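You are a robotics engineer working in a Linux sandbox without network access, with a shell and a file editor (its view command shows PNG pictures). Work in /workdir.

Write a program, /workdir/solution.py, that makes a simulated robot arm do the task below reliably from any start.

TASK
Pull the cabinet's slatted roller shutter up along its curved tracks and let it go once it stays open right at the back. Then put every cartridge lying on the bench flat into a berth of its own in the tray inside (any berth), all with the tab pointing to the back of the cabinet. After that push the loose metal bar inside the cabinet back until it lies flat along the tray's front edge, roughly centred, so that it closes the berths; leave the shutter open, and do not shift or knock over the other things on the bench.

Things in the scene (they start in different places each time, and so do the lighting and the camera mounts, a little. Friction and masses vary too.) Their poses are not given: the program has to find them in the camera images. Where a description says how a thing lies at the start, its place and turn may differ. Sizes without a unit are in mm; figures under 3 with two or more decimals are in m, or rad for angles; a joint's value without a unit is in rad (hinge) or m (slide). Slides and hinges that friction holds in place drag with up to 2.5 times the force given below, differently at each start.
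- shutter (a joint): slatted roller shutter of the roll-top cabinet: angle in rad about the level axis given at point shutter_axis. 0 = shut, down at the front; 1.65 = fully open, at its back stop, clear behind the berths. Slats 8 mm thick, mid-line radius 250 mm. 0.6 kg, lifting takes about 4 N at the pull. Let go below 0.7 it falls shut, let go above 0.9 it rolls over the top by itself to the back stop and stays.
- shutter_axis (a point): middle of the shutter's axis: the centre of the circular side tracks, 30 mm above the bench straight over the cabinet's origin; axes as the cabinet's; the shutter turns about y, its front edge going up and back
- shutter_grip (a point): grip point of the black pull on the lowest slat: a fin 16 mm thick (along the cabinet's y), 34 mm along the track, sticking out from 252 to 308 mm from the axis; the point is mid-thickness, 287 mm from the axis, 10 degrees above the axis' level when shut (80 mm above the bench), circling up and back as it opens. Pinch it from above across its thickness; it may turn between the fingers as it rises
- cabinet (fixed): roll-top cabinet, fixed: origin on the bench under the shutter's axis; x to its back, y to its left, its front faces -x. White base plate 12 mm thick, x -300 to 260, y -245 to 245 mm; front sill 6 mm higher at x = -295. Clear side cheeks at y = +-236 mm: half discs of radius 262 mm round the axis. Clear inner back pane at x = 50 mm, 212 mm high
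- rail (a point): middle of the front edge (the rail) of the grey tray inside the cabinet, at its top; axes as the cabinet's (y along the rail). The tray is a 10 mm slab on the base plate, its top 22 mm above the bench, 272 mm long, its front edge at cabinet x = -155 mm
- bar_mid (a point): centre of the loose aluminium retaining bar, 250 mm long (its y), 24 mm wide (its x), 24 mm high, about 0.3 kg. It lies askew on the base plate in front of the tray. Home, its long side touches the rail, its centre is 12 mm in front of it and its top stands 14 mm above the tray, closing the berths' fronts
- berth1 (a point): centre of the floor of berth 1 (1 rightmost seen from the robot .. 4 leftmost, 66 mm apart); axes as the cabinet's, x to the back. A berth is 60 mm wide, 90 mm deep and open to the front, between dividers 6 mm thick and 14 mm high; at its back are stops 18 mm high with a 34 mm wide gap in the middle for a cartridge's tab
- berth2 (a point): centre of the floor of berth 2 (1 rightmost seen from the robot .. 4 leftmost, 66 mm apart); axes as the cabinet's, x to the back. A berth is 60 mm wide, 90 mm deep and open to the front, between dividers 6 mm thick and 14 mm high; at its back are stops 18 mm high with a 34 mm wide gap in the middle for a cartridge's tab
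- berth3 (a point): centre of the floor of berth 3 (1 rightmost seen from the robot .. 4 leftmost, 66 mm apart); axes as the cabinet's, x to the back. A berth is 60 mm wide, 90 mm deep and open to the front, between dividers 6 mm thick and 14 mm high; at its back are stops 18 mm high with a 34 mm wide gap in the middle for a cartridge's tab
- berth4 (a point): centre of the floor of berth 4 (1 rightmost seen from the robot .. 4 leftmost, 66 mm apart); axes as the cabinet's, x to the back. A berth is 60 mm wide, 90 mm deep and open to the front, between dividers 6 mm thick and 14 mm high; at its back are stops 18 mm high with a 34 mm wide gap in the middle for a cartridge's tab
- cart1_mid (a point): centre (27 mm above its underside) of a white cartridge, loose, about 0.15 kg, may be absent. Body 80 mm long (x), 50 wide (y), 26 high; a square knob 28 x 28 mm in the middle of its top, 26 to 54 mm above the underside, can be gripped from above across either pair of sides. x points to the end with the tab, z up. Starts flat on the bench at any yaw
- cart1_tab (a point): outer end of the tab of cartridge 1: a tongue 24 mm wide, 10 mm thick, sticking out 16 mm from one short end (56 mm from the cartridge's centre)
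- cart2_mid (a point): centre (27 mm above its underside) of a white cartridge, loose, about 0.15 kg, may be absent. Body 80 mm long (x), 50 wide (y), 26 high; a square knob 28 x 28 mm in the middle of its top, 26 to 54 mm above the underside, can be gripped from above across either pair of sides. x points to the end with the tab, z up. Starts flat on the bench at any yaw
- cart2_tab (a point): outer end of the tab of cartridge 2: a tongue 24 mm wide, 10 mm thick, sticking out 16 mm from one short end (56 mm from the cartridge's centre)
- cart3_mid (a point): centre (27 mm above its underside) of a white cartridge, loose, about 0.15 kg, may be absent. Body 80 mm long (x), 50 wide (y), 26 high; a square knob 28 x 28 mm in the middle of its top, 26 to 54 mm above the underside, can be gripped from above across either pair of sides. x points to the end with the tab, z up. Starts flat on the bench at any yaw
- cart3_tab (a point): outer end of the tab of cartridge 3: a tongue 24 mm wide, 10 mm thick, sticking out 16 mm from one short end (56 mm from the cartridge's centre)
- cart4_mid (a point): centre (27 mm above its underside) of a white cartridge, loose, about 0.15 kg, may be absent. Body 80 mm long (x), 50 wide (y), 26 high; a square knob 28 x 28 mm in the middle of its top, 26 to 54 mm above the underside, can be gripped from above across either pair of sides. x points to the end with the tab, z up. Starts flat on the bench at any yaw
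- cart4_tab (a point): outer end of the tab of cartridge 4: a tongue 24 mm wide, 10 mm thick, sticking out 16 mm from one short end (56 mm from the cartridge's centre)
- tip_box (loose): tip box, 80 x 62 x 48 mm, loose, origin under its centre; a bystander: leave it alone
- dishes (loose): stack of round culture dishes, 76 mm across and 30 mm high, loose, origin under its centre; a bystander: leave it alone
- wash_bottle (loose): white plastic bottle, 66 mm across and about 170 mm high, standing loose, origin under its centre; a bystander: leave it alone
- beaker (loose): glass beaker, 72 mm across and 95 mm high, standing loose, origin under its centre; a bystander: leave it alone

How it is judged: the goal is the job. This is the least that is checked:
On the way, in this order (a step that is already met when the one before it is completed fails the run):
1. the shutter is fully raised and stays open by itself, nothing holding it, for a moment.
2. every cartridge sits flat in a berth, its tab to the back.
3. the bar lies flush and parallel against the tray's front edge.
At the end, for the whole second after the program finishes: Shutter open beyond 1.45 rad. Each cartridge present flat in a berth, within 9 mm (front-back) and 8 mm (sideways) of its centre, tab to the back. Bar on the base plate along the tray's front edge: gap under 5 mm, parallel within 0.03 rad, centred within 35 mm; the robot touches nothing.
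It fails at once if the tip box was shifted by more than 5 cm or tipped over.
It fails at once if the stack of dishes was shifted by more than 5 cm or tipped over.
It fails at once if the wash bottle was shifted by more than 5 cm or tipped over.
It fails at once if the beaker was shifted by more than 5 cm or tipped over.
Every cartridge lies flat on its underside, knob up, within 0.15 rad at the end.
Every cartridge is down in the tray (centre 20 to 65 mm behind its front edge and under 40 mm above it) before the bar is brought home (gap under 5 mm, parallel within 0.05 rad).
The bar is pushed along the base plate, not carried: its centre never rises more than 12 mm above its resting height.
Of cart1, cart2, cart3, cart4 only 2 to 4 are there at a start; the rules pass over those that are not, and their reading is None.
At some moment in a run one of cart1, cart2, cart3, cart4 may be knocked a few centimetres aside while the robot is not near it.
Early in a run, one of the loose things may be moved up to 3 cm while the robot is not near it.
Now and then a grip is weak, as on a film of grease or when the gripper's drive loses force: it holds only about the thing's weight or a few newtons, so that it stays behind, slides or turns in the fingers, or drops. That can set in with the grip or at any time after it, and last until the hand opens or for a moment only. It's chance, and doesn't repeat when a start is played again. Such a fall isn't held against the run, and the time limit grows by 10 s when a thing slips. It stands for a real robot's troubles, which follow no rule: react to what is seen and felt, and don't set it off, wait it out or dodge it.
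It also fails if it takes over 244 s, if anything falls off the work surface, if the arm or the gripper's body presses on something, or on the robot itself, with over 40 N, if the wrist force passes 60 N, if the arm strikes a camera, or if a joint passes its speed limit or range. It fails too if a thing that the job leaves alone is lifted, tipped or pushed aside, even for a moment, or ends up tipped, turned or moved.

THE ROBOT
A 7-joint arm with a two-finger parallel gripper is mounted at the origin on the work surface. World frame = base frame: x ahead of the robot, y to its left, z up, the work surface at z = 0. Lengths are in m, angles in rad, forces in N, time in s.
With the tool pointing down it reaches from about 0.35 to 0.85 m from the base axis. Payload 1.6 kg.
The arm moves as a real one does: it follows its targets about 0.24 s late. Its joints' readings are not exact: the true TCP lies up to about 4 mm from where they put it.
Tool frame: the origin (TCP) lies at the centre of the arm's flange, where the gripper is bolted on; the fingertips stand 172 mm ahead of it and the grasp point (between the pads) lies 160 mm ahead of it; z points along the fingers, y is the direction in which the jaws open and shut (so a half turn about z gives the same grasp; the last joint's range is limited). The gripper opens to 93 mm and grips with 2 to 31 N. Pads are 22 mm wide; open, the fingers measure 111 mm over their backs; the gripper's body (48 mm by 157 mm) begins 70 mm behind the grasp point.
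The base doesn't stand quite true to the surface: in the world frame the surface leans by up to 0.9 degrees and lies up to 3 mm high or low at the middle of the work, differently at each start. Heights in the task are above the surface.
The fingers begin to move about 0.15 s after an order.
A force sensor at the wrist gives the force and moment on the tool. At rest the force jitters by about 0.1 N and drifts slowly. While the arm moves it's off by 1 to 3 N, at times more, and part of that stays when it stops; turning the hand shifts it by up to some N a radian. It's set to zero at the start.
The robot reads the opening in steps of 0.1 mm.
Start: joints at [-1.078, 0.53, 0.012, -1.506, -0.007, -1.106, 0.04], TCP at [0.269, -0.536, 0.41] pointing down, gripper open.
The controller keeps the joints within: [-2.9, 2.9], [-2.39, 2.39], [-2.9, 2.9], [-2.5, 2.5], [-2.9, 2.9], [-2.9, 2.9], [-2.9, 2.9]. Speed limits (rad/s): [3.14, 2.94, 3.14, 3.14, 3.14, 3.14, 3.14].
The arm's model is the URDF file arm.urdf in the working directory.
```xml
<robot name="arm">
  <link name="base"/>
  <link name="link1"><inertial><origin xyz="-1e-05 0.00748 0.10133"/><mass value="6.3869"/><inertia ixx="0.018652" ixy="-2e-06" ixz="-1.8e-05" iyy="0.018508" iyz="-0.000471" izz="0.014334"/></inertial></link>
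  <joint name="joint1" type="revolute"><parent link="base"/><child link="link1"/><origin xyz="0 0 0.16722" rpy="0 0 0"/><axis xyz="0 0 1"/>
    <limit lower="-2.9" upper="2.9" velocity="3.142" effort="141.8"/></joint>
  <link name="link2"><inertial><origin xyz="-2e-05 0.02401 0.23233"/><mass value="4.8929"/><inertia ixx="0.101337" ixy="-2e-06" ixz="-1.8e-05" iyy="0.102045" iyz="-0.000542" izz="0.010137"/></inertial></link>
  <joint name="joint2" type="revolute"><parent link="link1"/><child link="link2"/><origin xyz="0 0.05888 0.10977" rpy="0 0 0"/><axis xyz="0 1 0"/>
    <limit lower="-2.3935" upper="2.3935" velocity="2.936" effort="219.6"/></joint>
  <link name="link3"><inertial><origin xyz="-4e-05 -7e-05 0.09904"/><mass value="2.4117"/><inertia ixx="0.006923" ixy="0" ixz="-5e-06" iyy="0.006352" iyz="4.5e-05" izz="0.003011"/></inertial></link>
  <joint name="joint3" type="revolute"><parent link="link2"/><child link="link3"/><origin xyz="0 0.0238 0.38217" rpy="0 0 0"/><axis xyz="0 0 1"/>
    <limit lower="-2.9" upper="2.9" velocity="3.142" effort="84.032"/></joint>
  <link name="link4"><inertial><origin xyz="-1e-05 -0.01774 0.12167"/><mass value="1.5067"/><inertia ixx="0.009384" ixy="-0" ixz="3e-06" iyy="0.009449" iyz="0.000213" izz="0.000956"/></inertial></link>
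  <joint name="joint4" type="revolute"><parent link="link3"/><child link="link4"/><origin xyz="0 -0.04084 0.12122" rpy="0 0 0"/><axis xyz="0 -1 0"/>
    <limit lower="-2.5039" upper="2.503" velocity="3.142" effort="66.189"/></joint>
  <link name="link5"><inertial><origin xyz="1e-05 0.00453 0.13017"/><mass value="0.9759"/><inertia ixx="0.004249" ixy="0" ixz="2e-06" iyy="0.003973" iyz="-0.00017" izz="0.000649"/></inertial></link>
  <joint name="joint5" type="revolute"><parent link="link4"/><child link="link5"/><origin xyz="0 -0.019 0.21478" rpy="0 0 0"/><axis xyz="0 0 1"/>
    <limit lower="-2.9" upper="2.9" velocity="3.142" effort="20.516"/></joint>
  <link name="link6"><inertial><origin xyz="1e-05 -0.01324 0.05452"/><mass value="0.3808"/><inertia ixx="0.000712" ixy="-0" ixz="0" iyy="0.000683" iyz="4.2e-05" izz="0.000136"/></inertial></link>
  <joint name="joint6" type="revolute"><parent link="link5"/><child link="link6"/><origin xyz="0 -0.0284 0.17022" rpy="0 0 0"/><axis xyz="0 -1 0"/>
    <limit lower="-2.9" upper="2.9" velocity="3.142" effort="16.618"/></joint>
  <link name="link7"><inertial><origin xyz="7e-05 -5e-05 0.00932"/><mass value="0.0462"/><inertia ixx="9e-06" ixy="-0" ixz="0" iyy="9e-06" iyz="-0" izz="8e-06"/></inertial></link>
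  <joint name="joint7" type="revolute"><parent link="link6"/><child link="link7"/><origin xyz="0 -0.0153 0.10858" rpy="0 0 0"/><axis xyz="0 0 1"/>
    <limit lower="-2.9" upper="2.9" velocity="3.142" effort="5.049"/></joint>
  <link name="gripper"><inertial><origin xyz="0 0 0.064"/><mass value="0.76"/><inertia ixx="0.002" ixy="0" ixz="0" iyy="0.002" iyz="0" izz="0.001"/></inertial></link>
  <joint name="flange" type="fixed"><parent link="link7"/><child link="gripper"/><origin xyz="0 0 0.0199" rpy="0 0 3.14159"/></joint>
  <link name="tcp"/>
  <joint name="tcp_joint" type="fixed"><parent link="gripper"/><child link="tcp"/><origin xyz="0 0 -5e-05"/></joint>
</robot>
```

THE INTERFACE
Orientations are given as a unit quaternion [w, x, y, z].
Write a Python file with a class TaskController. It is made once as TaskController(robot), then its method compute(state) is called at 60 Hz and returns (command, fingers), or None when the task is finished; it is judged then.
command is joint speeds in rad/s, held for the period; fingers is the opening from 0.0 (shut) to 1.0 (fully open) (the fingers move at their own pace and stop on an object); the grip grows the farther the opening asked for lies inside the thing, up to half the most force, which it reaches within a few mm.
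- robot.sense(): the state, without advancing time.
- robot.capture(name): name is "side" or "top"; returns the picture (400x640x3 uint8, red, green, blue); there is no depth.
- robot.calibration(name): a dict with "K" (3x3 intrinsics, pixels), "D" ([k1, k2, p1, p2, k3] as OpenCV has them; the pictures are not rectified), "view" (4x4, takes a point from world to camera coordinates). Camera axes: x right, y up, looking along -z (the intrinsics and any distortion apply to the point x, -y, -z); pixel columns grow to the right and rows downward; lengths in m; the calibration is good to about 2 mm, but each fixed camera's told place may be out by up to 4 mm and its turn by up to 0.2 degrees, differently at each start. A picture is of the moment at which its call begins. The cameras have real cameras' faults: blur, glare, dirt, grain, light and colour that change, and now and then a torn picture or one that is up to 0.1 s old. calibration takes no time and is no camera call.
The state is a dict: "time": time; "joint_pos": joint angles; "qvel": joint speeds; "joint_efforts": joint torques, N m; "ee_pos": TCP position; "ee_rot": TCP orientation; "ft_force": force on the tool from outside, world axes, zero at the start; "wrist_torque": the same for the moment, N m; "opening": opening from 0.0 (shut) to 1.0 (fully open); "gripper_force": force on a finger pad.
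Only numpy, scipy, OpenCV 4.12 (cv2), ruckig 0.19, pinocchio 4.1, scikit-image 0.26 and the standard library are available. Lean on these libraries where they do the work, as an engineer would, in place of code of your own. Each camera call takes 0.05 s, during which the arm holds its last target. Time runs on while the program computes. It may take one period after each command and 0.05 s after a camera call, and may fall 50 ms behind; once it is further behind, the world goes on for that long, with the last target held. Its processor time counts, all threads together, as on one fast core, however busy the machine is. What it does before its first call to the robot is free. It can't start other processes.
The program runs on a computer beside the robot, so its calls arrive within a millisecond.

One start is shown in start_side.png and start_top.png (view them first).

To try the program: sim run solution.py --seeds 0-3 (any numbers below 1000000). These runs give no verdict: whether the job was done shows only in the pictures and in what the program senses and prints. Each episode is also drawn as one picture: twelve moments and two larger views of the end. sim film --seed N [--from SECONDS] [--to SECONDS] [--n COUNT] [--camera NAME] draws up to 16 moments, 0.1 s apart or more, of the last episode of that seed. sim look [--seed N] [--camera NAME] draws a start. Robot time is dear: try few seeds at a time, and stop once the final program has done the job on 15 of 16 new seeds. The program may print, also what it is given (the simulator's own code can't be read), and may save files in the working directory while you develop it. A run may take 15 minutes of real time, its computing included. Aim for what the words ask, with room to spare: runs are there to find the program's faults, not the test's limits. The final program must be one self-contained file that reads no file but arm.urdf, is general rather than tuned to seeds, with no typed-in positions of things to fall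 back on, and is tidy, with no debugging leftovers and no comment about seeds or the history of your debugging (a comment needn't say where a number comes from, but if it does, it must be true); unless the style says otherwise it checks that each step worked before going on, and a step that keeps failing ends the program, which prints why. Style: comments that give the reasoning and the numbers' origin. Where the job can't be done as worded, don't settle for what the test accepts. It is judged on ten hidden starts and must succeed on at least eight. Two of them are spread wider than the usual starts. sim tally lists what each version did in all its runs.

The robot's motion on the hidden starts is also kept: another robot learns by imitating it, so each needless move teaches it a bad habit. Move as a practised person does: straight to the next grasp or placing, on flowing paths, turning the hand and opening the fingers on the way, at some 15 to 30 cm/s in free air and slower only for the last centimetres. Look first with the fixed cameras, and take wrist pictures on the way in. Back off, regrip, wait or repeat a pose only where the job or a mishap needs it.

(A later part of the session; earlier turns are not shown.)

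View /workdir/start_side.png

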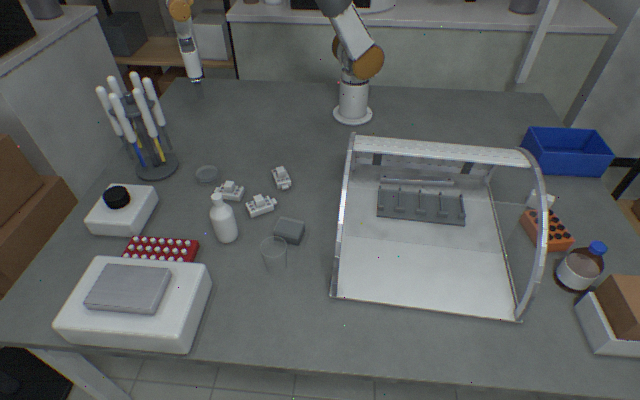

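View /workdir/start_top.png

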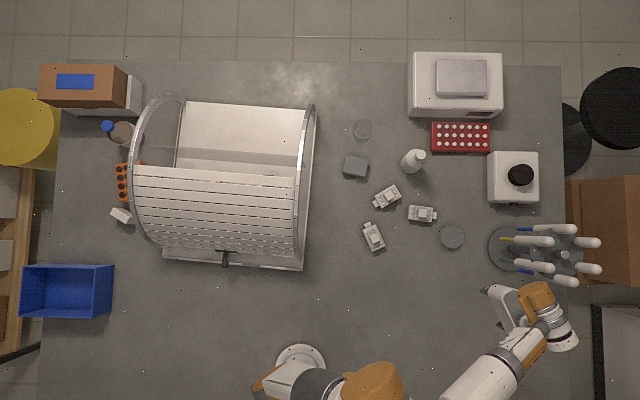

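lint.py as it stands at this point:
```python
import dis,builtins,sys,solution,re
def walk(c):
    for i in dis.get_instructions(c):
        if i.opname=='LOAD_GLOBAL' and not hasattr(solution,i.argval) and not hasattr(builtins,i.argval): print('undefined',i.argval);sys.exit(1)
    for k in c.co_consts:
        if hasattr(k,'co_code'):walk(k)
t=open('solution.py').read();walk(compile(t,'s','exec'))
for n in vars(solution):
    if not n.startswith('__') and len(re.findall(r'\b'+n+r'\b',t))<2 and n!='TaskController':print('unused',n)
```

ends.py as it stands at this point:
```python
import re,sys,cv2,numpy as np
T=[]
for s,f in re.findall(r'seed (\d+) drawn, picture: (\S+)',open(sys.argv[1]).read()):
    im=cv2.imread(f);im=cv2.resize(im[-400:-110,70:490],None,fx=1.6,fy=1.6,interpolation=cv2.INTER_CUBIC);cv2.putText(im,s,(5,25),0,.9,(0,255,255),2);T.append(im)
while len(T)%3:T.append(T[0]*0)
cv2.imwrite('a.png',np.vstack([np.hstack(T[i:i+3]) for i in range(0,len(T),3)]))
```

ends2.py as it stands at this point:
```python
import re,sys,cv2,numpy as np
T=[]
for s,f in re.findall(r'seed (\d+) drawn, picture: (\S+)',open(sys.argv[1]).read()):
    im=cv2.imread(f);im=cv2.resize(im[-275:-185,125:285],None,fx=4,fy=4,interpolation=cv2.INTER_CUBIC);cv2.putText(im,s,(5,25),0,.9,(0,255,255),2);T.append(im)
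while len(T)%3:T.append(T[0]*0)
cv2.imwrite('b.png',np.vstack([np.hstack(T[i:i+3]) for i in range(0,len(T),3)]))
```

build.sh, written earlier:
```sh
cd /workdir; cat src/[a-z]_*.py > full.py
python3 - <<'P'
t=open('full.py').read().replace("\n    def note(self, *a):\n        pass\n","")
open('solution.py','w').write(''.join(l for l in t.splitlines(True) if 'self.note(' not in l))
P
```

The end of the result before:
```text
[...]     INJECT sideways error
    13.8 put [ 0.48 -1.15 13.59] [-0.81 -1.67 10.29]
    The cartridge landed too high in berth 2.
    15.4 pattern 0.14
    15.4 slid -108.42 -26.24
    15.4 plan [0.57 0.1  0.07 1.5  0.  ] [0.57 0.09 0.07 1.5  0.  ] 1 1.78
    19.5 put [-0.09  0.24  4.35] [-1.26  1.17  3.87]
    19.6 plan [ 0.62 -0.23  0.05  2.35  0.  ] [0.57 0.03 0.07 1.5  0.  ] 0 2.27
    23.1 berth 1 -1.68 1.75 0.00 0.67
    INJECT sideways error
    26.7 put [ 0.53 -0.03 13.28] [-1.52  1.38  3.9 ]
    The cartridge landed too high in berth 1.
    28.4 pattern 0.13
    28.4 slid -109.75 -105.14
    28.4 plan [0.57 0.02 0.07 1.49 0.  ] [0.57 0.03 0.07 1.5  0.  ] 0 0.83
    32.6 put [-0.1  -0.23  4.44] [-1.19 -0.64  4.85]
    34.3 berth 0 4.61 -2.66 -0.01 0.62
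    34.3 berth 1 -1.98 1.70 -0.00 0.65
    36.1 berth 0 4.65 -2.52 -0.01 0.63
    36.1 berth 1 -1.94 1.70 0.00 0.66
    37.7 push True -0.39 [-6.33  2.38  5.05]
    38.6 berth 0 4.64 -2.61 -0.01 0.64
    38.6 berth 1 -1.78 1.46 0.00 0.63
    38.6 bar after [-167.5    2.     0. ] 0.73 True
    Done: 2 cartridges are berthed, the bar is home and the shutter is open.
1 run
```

```bash
cd /workdir && bash build.sh; python3 lint.py; grep -n 'note\|seed' solution.py; awk 'length>120' solution.py; md5sum solution.py; sim run solution.py --seeds 4000-4007 > f5.log; grep -v 'drawn\|printed' f5.log | sed 's/(forces smoothed.*limit)//'; sed -i 's/-275:-185/-270:-170/' ends2.py; python3 ends.py f5.log; python3 ends2.py f5.log
```

View /workdir/a.png

View /workdir/b.png

```text
e605a345a7103114b8f83e642e6b1eb3  solution.py
seed 4000: ran (30.52 s, 0.46 s of it while the program computed)
  peaks : {'wrist_N': 19.68, 'joint_speed': 0.5}
    Done: 2 cartridges are berthed, the bar is home and the shutter is open.
seed 4001: ran (33.42 s, 0.47 s of it while the program computed)
  peaks : {'wrist_N': 20.97, 'joint_speed': 0.53}
    A cartridge slipped from the fingers.
    Done: 2 cartridges are berthed, the bar is home and the shutter is open.
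seed 4002: ran (44.84 s, 1.07 s of it while the program computed)
  peaks : {'wrist_N': 27.86, 'joint_speed': 0.3}
    The cartridge in berth 2 is not seated.
    A cartridge slipped from the fingers.
    Done: 2 cartridges are berthed, the bar is home and the shutter is open.
seed 4003: ran (53.26 s, 0.56 s of it while the program computed)
  peaks : {'wrist_N': 17.72, 'joint_speed': 0.69}
    A cartridge slipped from the fingers.
    Done: 4 cartridges are berthed, the bar is home and the shutter is open.
seed 4004: ran (40.44 s, 0.54 s of it while the program computed)
  peaks : {'wrist_N': 20.45, 'joint_speed': 0.68}
    The cartridge has moved.
    Done: 3 cartridges are berthed, the bar is home and the shutter is open.
seed 4005: ran (29.0 s, 0.32 s of it while the program computed)
  peaks : {'wrist_N': 17.86, 'joint_speed': 0.67}
    Done: 2 cartridges are berthed, the bar is home and the shutter is open.
seed 4006: ran (38.31 s, 0.39 s of it while the program computed)
  peaks : {'wrist_N': 21.68, 'joint_speed': 0.55}
    Done: 3 cartridges are berthed, the bar is home and the shutter is open.
seed 4007: ran (46.95 s, 0.33 s of it while the program computed)
  peaks : {'wrist_N': 24.55, 'joint_speed': 0.5}
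    Done: 4 cartridges are berthed, the bar is home and the shutter is open.
8 run
```

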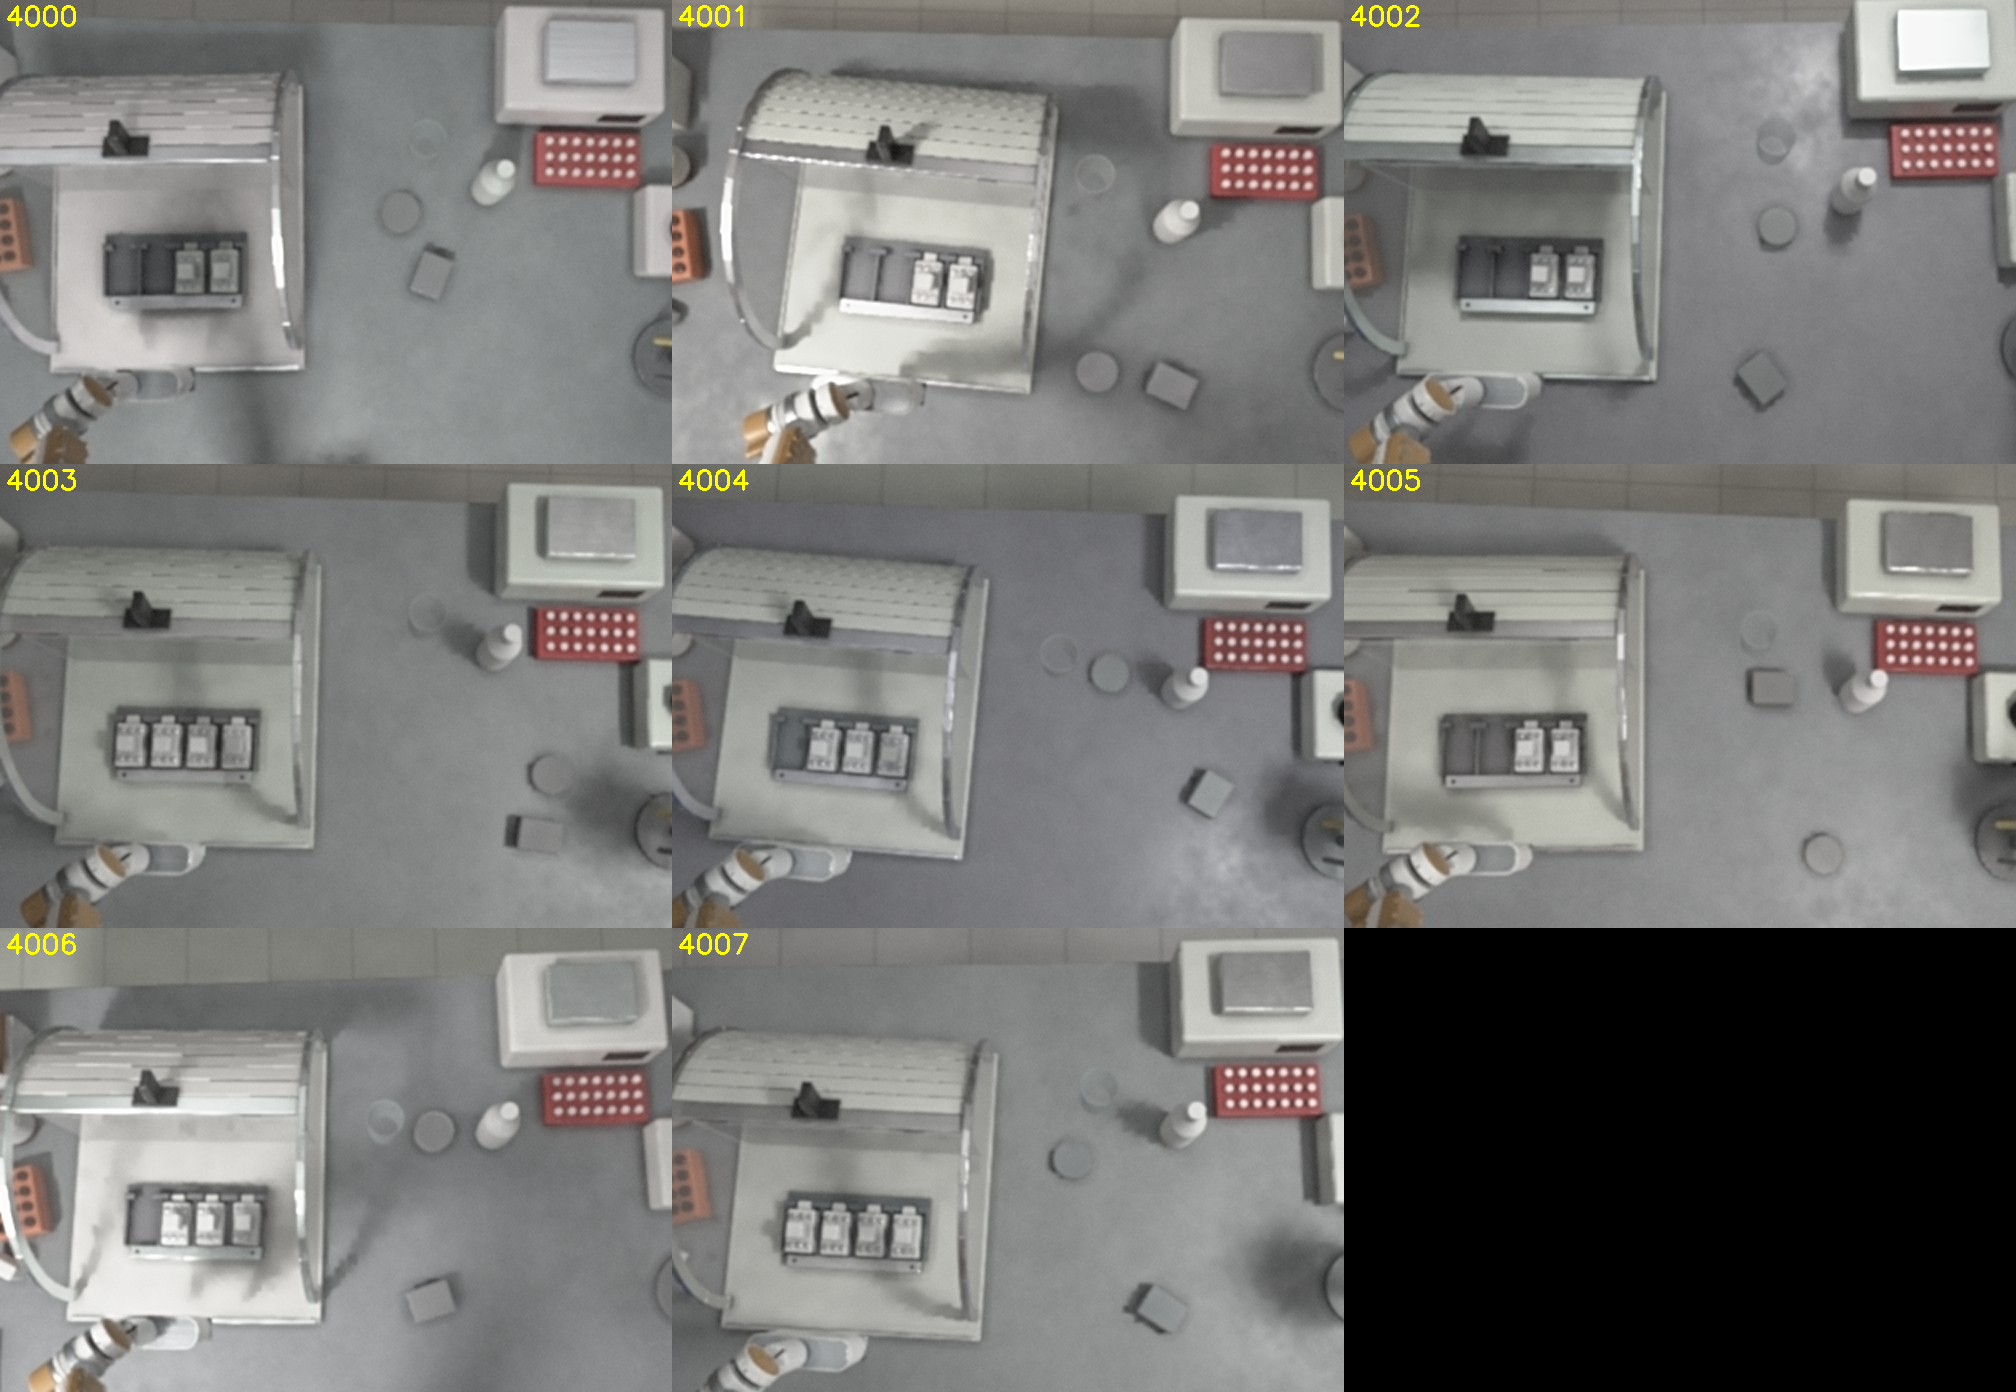

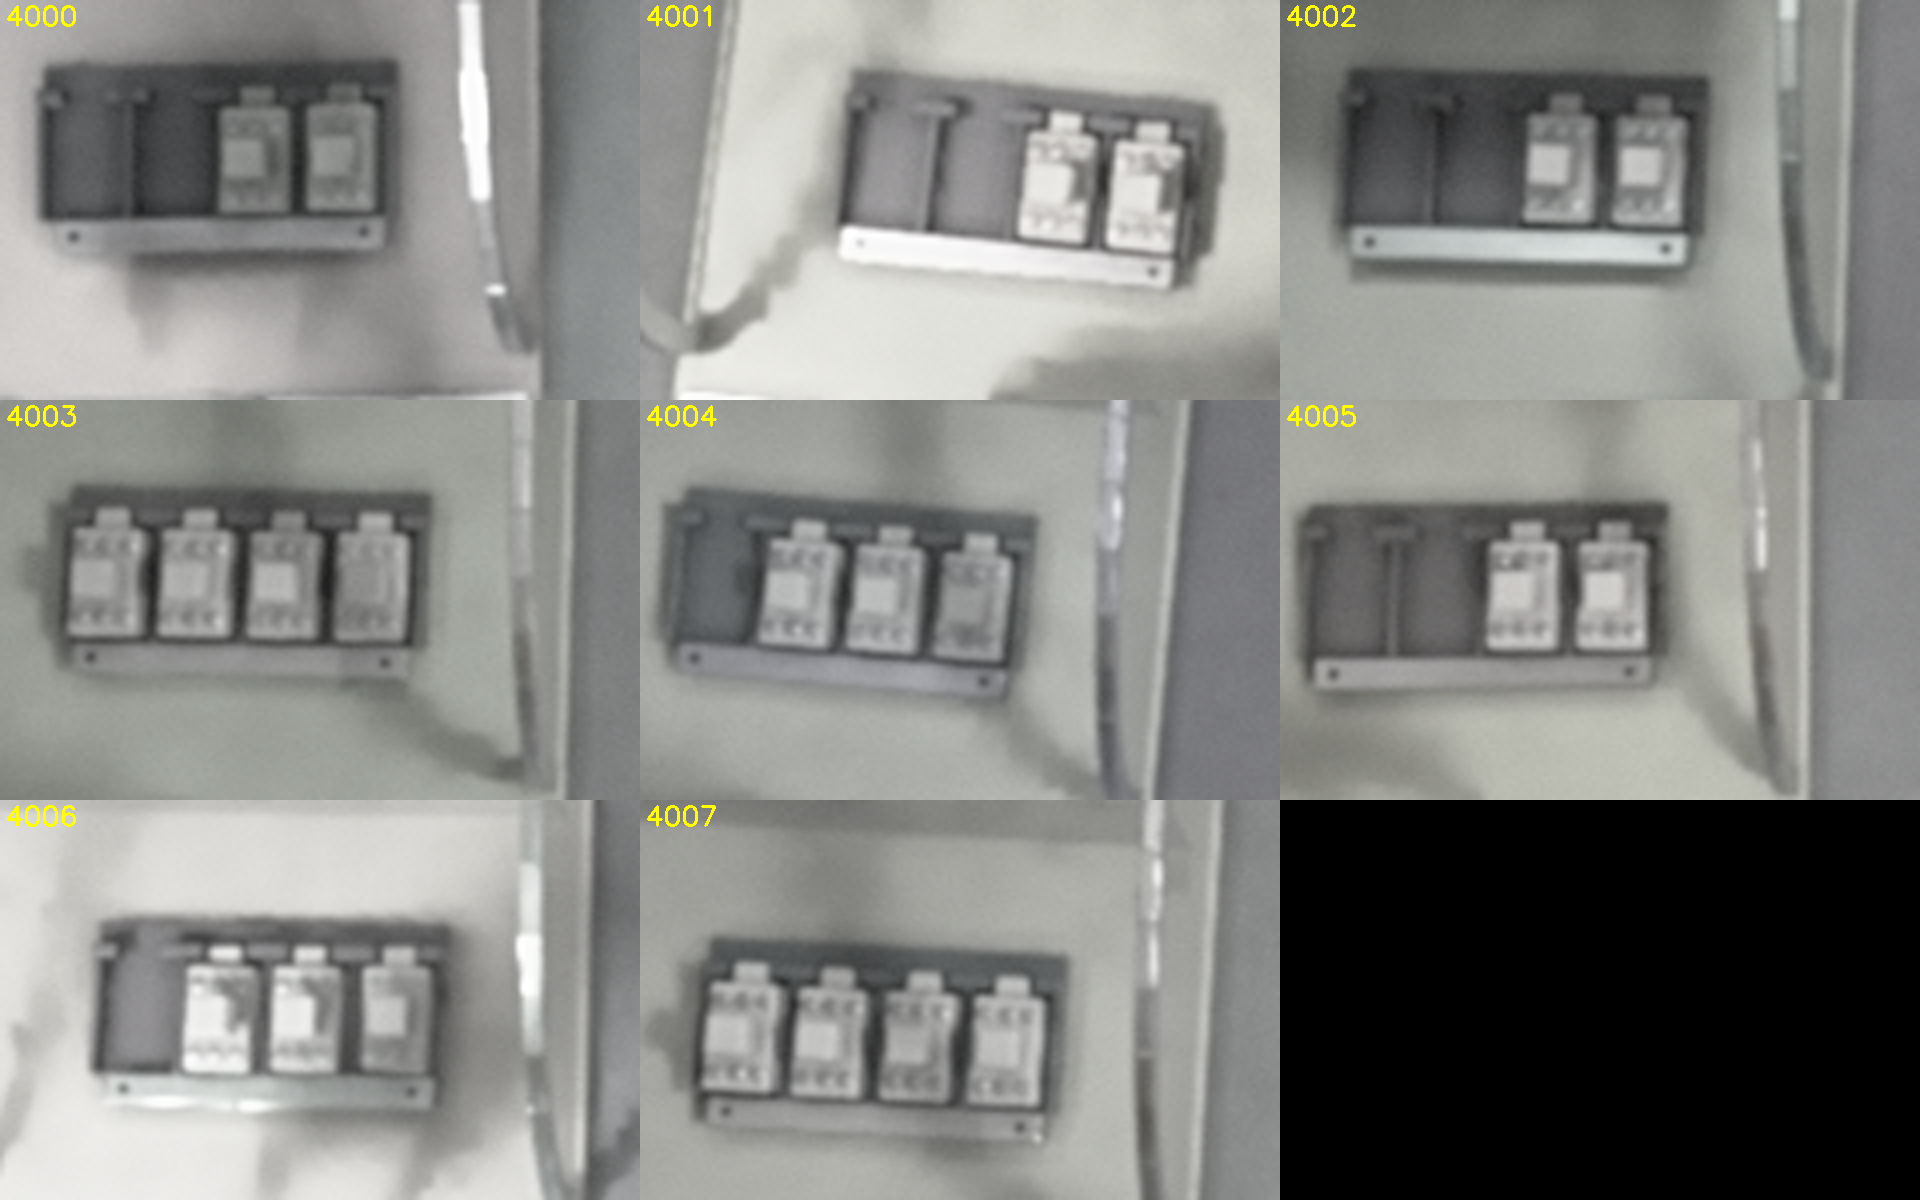

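```bash
cd /workdir && sim run solution.py --seeds 4008-4015 > f6.log; grep -v 'drawn\|printed' f6.log | sed 's/(forces smoothed.*limit)//'; python3 ends.py f6.log; python3 ends2.py f6.log; md5sum solution.py; sim tally | tail -12 | cut -c1-220
```

View /workdir/a.png

View /workdir/b.png

```text
seed 4008: ran (39.17 s, 0.92 s of it while the program computed)
  peaks : {'wrist_N': 23.61, 'joint_speed': 0.69}
    The fingers did not close squarely on the cartridge.
    The cartridge landed too high in berth 1.
    Done: 2 cartridges are berthed, the bar is home and the shutter is open.
seed 4009: ran (46.03 s, 0.53 s of it while the program computed)
  peaks : {'wrist_N': 26.02, 'joint_speed': 0.5}
    Done: 4 cartridges are berthed, the bar is home and the shutter is open.
seed 4010: ran (29.57 s, 0.24 s of it while the program computed)
  peaks : {'wrist_N': 18.93, 'joint_speed': 0.5}
    Done: 2 cartridges are berthed, the bar is home and the shutter is open.
seed 4011: ran (37.37 s, 0.45 s of it while the program computed)
  peaks : {'wrist_N': 21.01, 'joint_speed': 0.44}
    Done: 3 cartridges are berthed, the bar is home and the shutter is open.
seed 4012: ran (48.84 s, 0.64 s of it while the program computed)
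  peaks : {'wrist_N': 26.3, 'joint_speed': 0.63}
    The cartridge has moved.
    Done: 4 cartridges are berthed, the bar is home and the shutter is open.
seed 4013: ran (44.75 s, 0.8 s of it while the program computed)
  peaks : {'wrist_N': 21.4, 'joint_speed': 0.7}
    A cartridge slipped from the fingers.
    A cartridge slipped from the fingers.
    Done: 3 cartridges are berthed, the bar is home and the shutter is open.
seed 4014: ran (44.74 s, 0.28 s of it while the program computed)
  peaks : {'wrist_N': 20.54, 'joint_speed': 0.69}
    Done: 4 cartridges are berthed, the bar is home and the shutter is open.
seed 4015: ran (49.68 s, 2.37 s of it while the program computed)
  peaks : {'wrist_N': 21.61, 'joint_speed': 0.57}
    The cartridge in berth 2 is not seated.
    A cartridge slipped from the fingers.
    Done: 3 cartridges are berthed, the bar is home and the shutter is open.
8 run
e605a345a7103114b8f83e642e6b1eb3  solution.py
version 18, dev.py: 3 runs, on seeds 1007-1008,1015; peak wrist force 22 N, highest fall 0 mm, largest shift of a thing to be left alone 0 mm
version 19, dev.py: 7 runs, on seeds 1008-1009,1011-1012,1015,2005,2007; peak wrist force 45 N, highest fall 4 mm, largest shift of a thing to be left alone 0 mm
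version 20, solution.py: 8 runs, on seeds 2000-2007; peak wrist force 43 N, highest fall 1 mm, largest shift of a thing to be left alone 0 mm
version 21, dev.py: 2 runs, on seeds 2005,2007; peak wrist force 20 N, highest fall 0 mm, largest shift of a thing to be left alone 0 mm
version 22, dev.py: 2 runs, on seeds 111,156; peak wrist force 30 N, highest fall 1 mm, largest shift of a thing to be left alone 2 mm
version 23, solution.py: 8 runs, on seeds 3000-3007; peak wrist force 45 N, highest fall 0 mm, largest shift of a thing to be left alone 3 mm
version 24, dev.py: 1 runs, on seeds 3002; peak wrist force 45 N, highest fall 0 mm, largest shift of a thing to be left alone 3 mm
version 25, dev.py: 2 runs, on seeds 3002,3005; peak wrist force 41 N, highest fall 77 mm, largest shift of a thing to be left alone 4 mm
version 26, dev.py: 2 runs, on seeds 1008,3005; peak wrist force 21 N, highest fall 0 mm, largest shift of a thing to be left alone 0 mm
version 27, dev.py: 2 runs, on seeds 111,156; peak wrist force 43 N, highest fall 2 mm, largest shift of a thing to be left alone 2 mm
version 28, dev.py: 1 runs, on seeds 156; peak wrist force 33 N, highest fall 2 mm, largest shift of a thing to be left alone 0 mm
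version 29, solution.py as it stands: 16 runs, on seeds 4000-4015; peak wrist force 28 N, highest fall 54 mm, largest shift of a thing to be left alone 22 mm
```

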